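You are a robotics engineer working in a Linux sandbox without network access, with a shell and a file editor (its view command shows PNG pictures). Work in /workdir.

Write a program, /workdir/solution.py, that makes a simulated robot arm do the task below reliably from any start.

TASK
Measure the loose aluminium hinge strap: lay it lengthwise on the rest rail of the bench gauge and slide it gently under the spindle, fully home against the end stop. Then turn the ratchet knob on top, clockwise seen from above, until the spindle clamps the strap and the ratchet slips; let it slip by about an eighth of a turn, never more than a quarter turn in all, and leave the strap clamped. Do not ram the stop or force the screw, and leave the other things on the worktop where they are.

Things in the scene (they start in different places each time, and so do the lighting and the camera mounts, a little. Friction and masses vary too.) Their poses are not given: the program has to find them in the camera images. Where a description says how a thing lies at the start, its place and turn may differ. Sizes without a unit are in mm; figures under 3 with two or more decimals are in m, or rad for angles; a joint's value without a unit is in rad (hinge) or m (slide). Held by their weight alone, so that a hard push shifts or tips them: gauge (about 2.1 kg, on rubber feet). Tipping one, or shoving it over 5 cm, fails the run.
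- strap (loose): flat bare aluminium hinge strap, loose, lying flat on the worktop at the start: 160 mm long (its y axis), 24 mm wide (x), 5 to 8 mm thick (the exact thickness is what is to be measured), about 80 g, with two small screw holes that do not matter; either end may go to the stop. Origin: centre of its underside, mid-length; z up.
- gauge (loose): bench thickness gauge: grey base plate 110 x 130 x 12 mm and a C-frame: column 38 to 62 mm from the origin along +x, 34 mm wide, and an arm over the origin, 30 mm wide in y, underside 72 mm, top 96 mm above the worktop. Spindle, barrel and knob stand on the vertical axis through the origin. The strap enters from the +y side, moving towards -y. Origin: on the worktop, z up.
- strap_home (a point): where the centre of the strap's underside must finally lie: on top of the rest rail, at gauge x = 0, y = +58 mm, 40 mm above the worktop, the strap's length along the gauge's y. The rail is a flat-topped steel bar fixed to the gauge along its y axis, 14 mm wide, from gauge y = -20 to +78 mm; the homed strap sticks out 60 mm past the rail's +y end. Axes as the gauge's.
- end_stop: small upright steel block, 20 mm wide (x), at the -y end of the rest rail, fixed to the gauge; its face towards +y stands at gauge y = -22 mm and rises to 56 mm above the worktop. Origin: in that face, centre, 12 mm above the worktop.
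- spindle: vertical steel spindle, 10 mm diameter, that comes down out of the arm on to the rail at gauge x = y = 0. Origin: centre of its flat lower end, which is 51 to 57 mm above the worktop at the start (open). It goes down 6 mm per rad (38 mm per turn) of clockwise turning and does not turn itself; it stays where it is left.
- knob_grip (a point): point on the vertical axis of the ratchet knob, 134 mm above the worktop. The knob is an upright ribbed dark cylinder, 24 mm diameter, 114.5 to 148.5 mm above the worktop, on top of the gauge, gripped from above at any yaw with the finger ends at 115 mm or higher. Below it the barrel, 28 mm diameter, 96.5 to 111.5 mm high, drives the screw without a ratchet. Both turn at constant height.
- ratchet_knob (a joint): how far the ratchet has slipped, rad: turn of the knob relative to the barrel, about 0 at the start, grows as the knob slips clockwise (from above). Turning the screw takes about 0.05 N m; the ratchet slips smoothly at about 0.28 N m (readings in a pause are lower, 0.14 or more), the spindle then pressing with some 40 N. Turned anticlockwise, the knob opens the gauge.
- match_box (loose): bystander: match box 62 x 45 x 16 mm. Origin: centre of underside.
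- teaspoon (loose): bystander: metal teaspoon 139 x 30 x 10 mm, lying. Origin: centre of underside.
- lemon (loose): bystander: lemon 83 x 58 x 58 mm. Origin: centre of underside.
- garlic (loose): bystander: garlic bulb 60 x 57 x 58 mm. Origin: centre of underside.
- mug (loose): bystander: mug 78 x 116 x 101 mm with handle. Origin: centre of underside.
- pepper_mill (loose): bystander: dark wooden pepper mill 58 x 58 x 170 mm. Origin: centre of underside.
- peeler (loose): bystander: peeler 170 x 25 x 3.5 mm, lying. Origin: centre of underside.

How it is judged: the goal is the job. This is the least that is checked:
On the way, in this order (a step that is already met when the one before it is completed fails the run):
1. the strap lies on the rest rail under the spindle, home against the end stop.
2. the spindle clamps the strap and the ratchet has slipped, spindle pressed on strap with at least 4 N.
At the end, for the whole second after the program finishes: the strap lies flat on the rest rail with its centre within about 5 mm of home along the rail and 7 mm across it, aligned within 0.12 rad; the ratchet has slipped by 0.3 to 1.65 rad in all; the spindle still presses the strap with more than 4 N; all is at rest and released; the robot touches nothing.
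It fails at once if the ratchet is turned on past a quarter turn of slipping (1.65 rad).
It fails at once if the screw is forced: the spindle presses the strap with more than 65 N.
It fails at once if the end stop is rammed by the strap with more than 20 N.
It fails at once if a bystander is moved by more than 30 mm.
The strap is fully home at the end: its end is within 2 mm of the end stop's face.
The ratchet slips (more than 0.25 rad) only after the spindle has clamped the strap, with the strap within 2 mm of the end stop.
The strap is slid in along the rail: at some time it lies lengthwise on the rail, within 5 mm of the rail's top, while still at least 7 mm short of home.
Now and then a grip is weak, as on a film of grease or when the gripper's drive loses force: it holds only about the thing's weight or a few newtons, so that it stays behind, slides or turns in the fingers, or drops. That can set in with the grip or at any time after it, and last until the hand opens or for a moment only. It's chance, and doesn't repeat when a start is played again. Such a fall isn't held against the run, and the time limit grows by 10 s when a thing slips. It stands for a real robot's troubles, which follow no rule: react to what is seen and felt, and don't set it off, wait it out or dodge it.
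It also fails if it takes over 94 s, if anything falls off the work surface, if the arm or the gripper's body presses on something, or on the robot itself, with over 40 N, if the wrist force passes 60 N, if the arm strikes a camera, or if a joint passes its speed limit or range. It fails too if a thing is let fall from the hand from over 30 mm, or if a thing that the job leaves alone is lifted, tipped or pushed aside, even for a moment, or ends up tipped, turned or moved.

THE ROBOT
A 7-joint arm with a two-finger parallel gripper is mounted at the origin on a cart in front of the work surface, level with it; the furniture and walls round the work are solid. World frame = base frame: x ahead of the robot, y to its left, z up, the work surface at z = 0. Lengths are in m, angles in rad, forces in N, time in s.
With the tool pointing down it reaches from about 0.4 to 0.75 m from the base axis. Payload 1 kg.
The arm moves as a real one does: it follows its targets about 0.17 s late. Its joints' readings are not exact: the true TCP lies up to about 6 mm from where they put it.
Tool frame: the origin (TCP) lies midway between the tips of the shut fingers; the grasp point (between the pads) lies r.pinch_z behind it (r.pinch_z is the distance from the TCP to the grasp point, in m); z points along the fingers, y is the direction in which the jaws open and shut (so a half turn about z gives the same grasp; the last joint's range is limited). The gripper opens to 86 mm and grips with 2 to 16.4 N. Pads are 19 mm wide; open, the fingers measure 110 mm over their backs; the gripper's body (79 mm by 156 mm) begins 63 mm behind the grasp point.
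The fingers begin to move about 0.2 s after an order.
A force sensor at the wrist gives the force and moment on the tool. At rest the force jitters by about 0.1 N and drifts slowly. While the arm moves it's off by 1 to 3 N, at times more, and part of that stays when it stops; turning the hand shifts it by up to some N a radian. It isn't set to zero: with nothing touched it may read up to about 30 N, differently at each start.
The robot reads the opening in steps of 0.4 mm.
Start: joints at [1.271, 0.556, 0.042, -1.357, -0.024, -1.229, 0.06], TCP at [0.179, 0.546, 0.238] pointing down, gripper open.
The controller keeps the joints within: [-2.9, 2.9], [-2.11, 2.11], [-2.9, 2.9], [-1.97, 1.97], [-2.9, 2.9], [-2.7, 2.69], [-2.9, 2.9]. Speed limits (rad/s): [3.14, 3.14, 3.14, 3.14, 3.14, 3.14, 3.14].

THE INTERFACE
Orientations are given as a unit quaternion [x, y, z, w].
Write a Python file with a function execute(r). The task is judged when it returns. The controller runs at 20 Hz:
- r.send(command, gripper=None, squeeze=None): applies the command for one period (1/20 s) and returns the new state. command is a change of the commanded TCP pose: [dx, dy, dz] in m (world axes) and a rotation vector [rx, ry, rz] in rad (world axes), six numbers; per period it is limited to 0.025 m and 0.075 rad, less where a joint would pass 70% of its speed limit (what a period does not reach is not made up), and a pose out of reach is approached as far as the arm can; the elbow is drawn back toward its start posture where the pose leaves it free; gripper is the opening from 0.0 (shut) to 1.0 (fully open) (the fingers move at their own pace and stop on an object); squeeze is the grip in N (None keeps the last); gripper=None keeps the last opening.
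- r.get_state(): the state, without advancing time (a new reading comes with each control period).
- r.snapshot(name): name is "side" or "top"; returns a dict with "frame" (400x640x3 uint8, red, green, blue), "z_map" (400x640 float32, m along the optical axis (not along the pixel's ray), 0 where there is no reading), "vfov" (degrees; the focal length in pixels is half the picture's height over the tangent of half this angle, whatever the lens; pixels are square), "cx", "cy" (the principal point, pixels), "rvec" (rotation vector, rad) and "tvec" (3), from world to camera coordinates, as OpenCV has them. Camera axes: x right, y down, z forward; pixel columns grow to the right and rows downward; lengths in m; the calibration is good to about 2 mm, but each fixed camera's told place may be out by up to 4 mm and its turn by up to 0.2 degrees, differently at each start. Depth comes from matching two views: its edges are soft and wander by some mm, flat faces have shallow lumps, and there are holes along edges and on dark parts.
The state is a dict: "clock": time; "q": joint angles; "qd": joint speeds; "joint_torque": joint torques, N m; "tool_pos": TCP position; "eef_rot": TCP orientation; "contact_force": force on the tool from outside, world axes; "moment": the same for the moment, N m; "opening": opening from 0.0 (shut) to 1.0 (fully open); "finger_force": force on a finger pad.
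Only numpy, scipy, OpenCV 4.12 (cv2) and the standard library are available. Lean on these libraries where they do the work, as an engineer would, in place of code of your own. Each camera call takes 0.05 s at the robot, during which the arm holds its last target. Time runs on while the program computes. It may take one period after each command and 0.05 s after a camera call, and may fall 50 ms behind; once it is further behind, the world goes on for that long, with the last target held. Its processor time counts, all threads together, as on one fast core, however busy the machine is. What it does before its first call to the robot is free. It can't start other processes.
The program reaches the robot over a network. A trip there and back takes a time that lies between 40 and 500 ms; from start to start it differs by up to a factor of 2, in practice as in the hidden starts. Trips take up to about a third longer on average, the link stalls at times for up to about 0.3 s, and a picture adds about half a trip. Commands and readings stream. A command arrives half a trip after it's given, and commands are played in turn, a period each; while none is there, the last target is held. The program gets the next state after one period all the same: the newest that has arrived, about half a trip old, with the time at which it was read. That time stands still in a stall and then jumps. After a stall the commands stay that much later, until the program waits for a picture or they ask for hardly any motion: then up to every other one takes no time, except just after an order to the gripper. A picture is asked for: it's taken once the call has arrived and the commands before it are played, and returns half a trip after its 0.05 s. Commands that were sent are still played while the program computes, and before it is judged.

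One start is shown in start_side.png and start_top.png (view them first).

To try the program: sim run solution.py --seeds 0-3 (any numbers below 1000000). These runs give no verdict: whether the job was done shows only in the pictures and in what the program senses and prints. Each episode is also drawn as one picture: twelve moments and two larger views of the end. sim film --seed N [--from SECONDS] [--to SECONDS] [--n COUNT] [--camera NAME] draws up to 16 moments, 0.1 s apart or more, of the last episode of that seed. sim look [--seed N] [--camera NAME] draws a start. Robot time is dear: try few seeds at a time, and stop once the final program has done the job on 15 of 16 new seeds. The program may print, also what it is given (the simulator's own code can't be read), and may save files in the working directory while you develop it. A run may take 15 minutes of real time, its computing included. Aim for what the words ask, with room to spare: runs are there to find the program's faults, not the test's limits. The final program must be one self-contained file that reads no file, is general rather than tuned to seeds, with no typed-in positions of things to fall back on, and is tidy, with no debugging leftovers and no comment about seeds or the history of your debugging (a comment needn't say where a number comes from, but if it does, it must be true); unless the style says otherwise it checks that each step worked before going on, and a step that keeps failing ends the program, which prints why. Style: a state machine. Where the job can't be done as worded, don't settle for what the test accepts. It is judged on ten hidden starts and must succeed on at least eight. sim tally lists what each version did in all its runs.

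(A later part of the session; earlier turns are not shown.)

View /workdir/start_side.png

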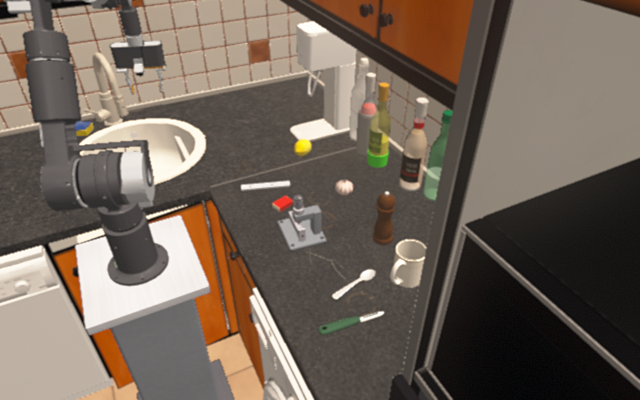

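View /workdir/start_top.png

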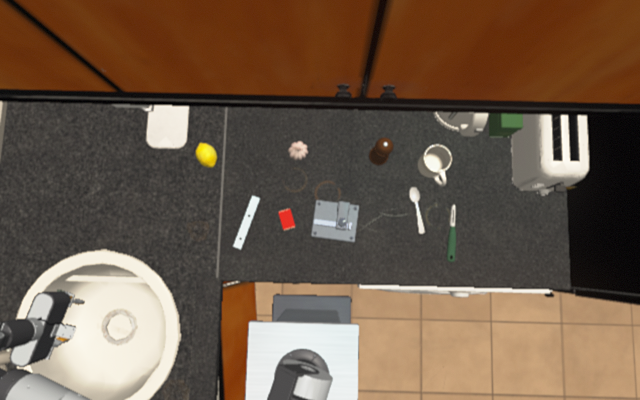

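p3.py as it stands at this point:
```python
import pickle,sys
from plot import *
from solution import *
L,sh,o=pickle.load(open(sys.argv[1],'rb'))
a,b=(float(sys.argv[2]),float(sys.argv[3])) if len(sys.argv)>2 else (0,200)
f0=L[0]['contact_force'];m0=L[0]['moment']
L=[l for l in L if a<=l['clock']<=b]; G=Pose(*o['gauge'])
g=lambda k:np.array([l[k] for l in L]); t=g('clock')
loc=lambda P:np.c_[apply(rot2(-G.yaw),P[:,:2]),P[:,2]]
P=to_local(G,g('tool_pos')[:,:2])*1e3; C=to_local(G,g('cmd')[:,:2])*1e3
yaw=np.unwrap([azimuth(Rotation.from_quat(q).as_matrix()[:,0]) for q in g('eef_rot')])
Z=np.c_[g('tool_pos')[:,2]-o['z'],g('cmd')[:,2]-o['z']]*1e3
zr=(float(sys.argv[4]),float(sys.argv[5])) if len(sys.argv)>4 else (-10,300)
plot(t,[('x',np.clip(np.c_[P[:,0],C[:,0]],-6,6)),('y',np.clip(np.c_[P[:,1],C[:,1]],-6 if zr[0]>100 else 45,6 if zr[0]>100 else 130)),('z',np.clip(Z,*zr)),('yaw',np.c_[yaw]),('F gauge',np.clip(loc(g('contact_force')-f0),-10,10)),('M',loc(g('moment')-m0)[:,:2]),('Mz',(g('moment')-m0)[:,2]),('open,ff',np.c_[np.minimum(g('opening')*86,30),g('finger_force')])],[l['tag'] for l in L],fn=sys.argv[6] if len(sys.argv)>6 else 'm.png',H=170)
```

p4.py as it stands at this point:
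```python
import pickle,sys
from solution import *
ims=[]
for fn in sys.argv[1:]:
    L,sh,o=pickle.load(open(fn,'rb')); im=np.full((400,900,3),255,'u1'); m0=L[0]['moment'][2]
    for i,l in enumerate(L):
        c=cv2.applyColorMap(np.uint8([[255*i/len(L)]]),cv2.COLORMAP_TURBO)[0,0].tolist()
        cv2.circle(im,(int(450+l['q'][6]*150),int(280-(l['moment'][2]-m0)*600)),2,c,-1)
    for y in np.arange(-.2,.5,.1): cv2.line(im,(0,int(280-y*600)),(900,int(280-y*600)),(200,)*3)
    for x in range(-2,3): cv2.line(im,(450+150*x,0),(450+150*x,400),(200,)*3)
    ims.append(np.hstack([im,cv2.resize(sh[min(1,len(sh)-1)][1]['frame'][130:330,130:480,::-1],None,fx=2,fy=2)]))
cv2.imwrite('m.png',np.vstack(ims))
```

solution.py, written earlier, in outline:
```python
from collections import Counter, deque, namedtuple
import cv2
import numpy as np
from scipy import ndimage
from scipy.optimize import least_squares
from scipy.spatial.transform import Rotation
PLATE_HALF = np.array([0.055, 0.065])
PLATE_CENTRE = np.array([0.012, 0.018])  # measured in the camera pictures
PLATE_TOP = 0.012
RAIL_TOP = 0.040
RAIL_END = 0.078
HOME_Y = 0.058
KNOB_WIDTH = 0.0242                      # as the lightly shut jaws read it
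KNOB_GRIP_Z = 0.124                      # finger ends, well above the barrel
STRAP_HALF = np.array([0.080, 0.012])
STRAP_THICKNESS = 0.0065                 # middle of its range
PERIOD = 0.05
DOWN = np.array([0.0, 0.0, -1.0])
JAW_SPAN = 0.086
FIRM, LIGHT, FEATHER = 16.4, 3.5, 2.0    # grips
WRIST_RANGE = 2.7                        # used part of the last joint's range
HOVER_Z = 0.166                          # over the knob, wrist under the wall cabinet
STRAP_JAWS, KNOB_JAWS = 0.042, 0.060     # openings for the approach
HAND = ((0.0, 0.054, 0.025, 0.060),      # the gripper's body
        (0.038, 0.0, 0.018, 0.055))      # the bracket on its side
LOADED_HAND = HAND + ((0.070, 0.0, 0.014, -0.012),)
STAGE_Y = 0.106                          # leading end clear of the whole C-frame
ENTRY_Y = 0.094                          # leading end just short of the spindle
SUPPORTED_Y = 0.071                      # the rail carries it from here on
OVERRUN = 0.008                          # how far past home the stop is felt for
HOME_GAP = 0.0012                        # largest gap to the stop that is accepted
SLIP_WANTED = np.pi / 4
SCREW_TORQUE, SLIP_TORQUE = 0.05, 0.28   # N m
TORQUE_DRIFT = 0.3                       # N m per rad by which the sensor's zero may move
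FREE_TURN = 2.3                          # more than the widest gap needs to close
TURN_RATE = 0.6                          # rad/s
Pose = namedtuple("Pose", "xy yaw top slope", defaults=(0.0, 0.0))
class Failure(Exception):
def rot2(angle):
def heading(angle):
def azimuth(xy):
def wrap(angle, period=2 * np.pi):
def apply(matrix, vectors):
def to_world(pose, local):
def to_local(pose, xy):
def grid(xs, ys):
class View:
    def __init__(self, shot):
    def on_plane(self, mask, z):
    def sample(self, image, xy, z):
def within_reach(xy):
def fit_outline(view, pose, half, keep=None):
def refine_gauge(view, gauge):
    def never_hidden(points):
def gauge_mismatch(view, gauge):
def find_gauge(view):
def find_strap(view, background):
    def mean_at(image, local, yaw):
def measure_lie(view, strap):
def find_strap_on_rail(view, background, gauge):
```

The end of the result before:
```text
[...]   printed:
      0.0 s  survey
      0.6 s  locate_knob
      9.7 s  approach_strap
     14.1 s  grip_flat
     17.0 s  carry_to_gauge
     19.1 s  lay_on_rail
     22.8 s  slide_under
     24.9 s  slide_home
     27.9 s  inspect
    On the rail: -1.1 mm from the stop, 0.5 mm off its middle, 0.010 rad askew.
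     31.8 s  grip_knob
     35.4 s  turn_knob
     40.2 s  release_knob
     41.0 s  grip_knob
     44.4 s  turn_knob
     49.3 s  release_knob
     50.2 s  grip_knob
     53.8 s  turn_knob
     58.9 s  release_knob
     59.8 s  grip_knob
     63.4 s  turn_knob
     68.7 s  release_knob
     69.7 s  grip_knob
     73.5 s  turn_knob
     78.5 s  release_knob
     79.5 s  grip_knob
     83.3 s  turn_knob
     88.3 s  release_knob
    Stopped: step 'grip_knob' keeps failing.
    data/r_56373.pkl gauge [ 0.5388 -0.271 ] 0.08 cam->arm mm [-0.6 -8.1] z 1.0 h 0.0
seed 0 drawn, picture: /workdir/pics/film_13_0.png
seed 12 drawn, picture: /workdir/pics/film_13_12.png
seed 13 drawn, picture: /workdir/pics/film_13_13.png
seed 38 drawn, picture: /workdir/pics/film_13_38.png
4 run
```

```bash
cd /workdir; python3 p3.py data/r_56373.pkl 33 70 118 130 m2.png; python3 p4.py data/r_54744.pkl data/r_86111.pkl data/r_47081.pkl data/r_56373.pkl
```

View /workdir/m.png

View /workdir/m2.png

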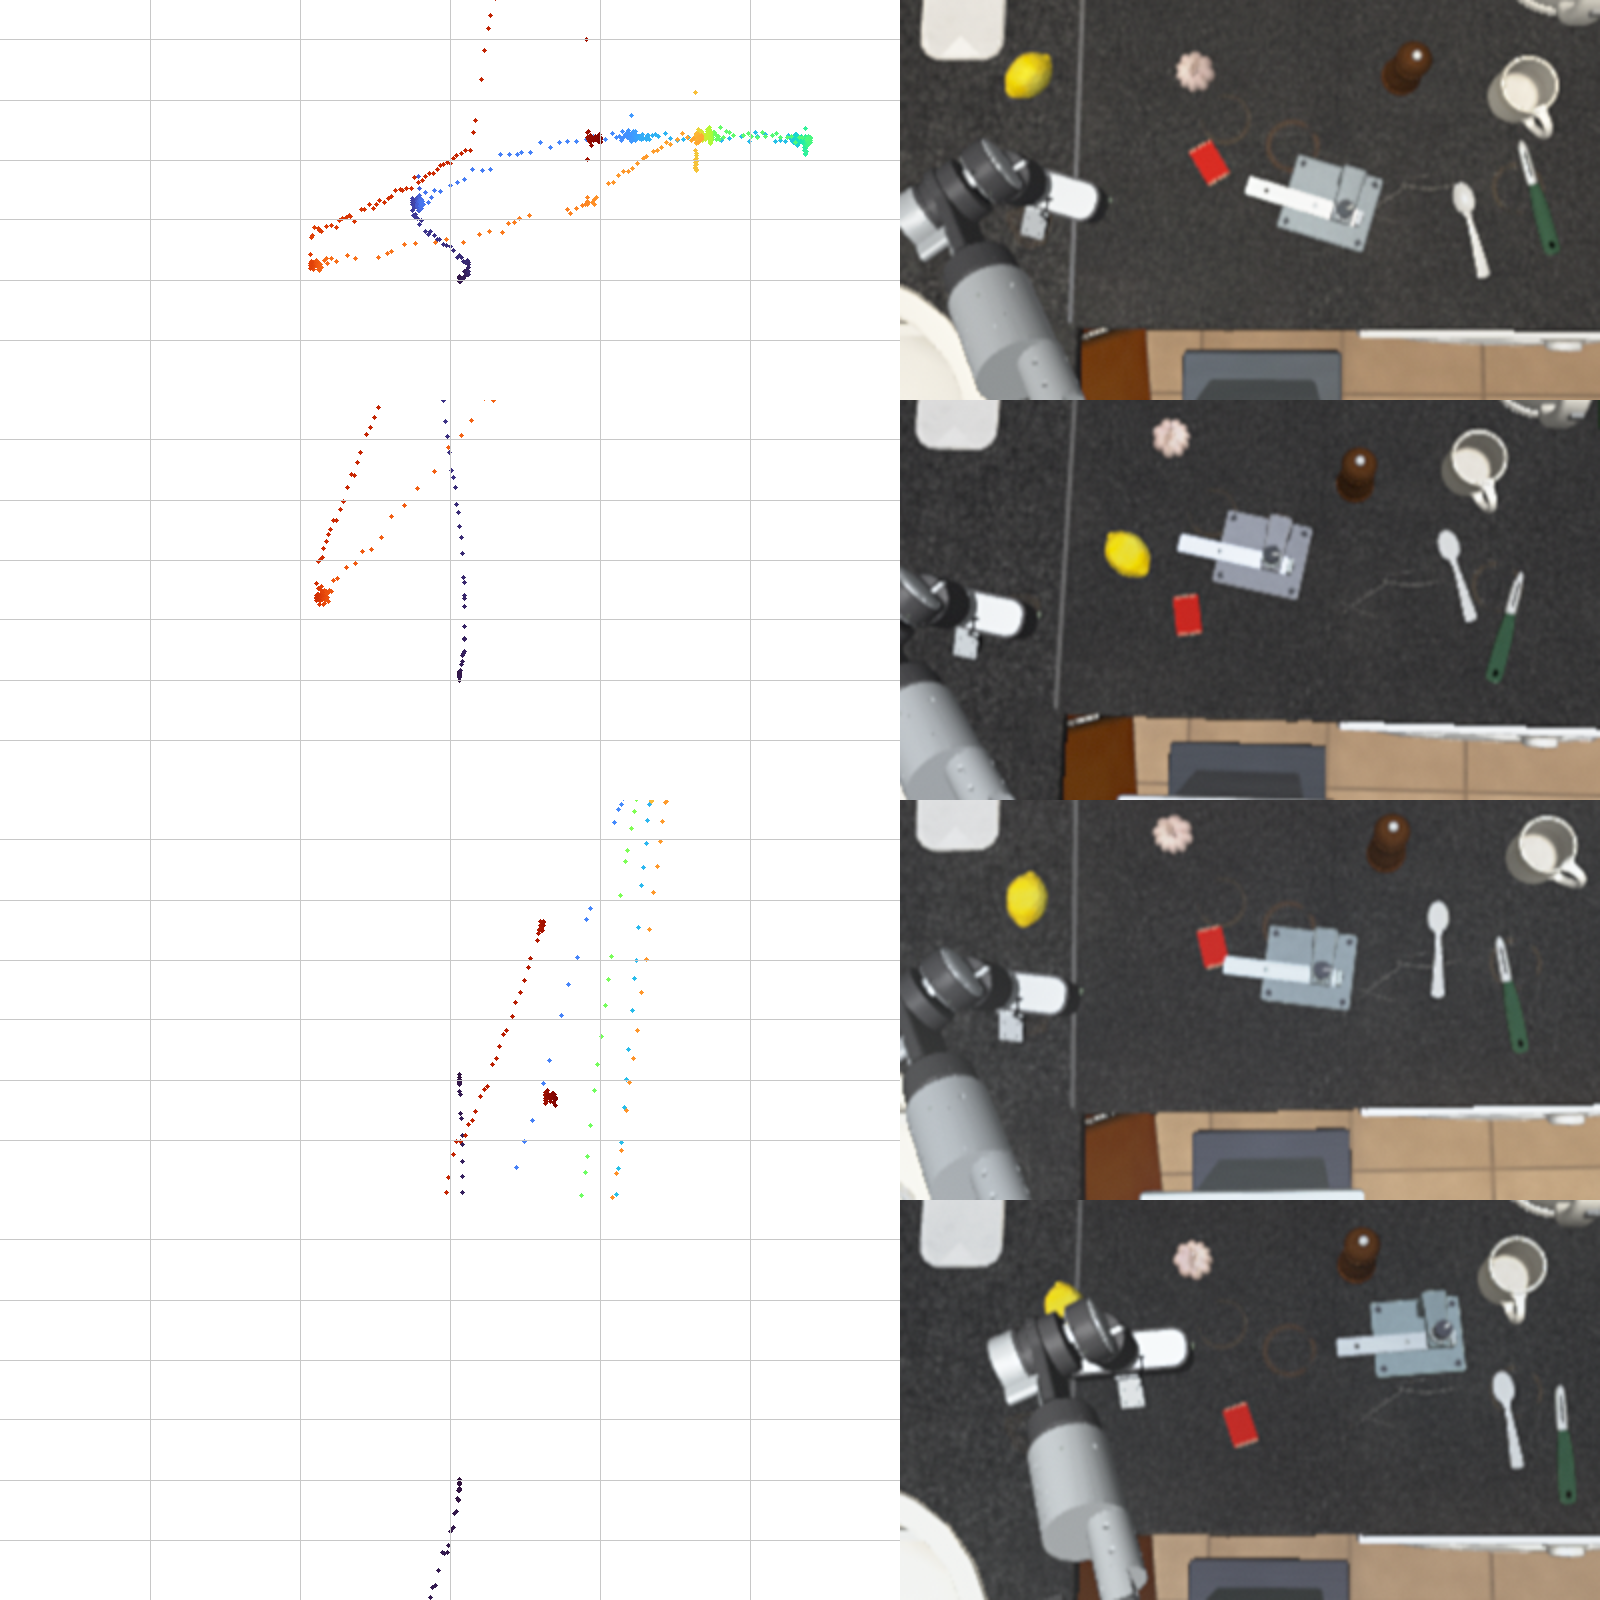

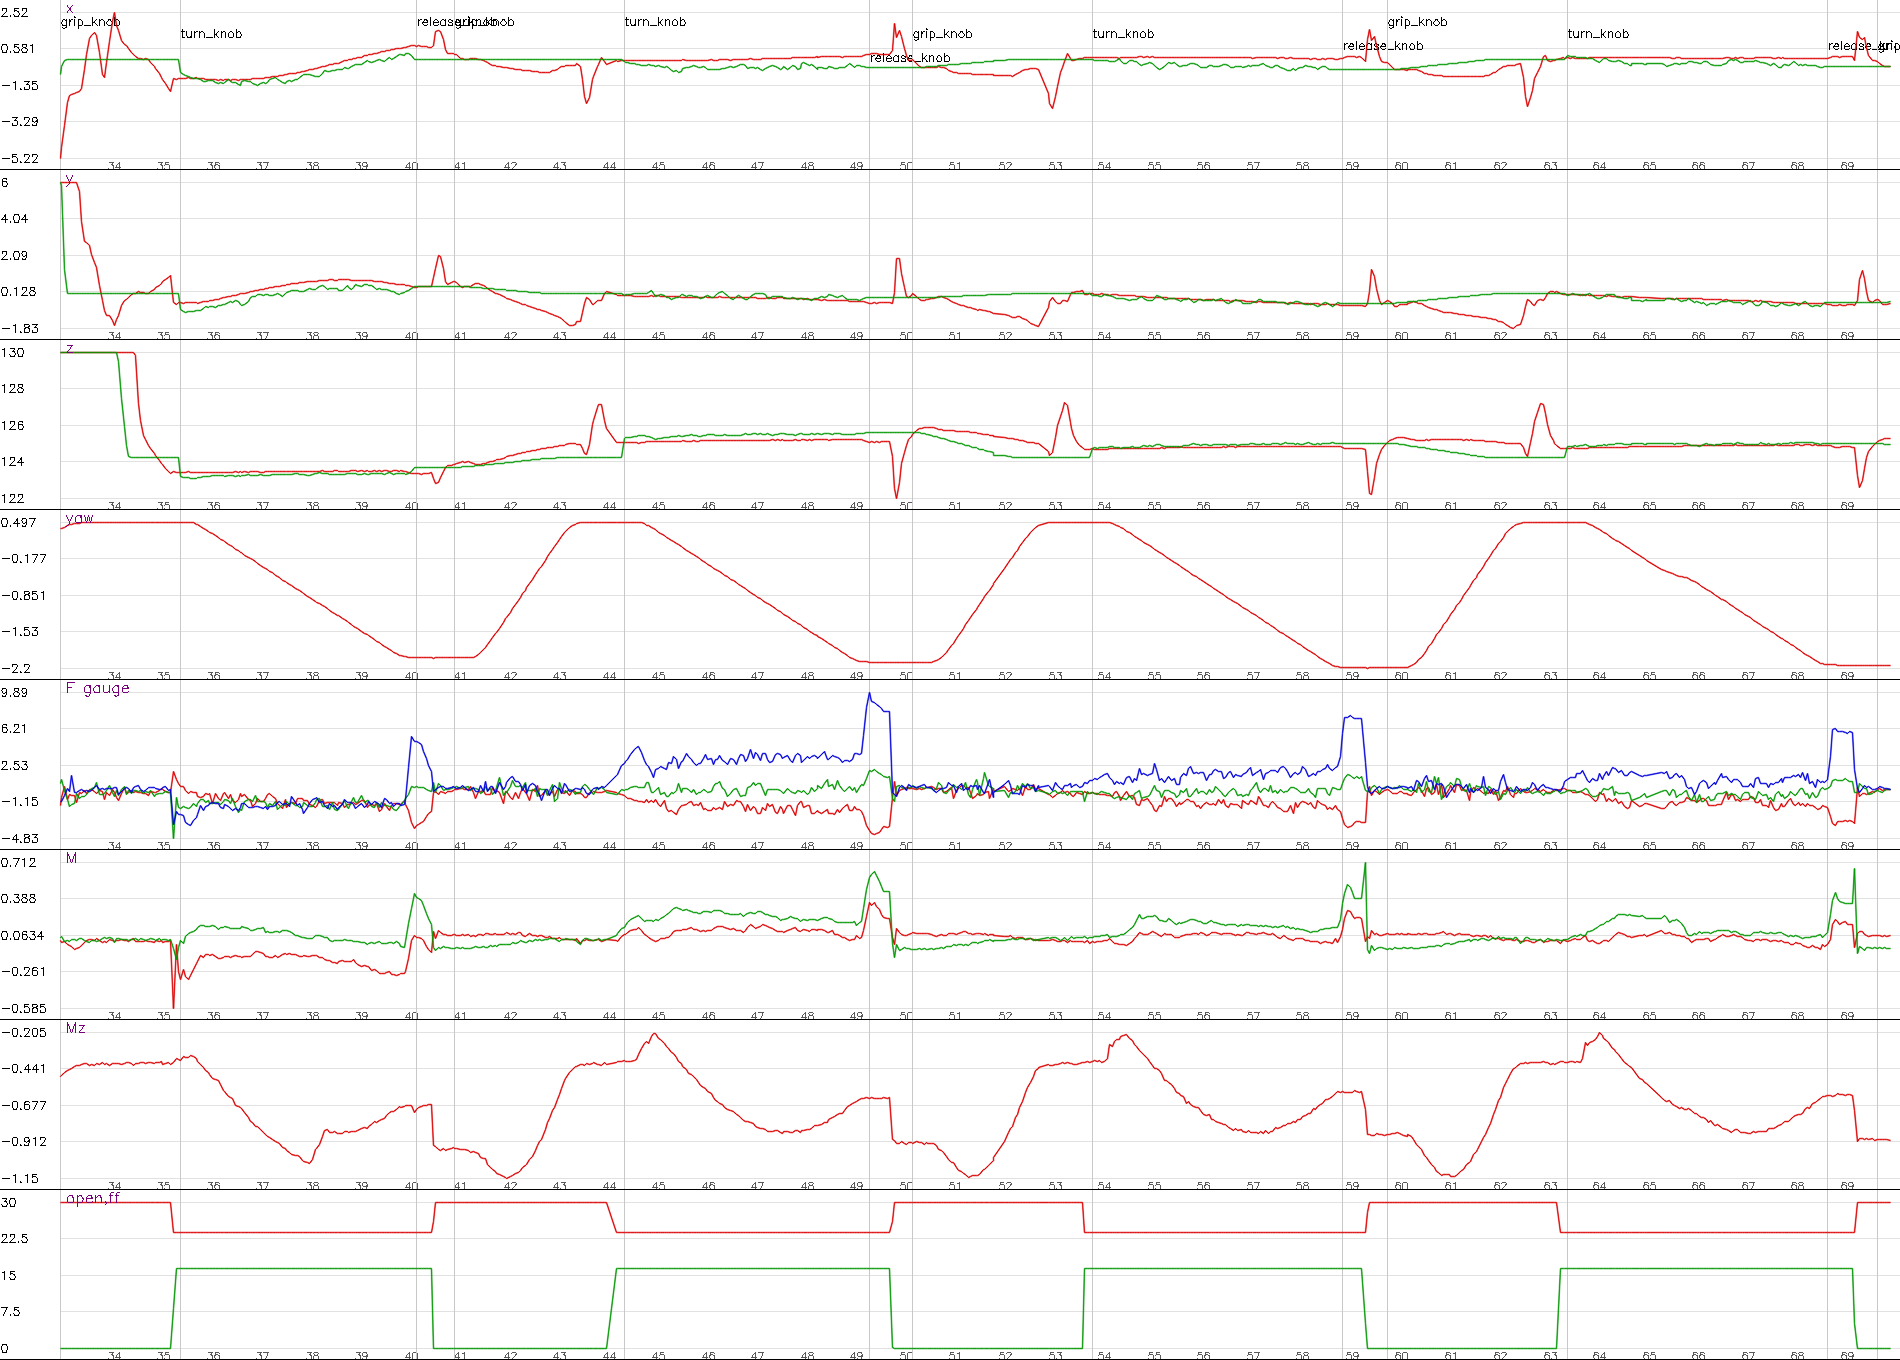

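```bash
cd /workdir; cat > p5.py <<'E'
import pickle,sys
from solution import *
ims=[]
for fn in sys.argv[1:]:
    L,sh,o=pickle.load(open(fn,'rb')); 
    yaw=np.unwrap([azimuth(Rotation.from_quat(l['eef_rot']).as_matrix()[:,0]) for l in L]); row=[]
    for k in (0,1):
        im=np.full((420,900,3),255,'u1'); M=np.array([l['moment'][2] if k==0 else l['joint_torque'][6] for l in L]); lo,hi=M.min(),M.max()
        for y in np.arange(np.ceil(lo*10)/10,hi,.1): v=int(410-(y-lo)/(hi-lo)*400); cv2.line(im,(0,v),(900,v),(200,)*3); cv2.putText(im,'%.1f'%y,(0,v),0,.4,(0,0,0))
        for x in range(-3,3): cv2.line(im,(600+180*x,0),(600+180*x,420),(200,)*3)
        for i,l in enumerate(L):
            c=(0,0,255) if l['tag']=='turn_knob' else (0,170,0) if l['tag'] in('grip_knob','inspect','withdraw') else (255,120,0)
            cv2.circle(im,(int(600+yaw[i]*180),int(410-(M[i]-lo)/(hi-lo)*400)),2,c,-1)
        row.append(im)
    ims.append(np.hstack(row))
cv2.imwrite('m.png',np.vstack(ims))
E
python3 p5.py data/r_54744.pkl data/r_86111.pkl data/r_47081.pkl data/r_56373.pkl
```

View /workdir/m.png

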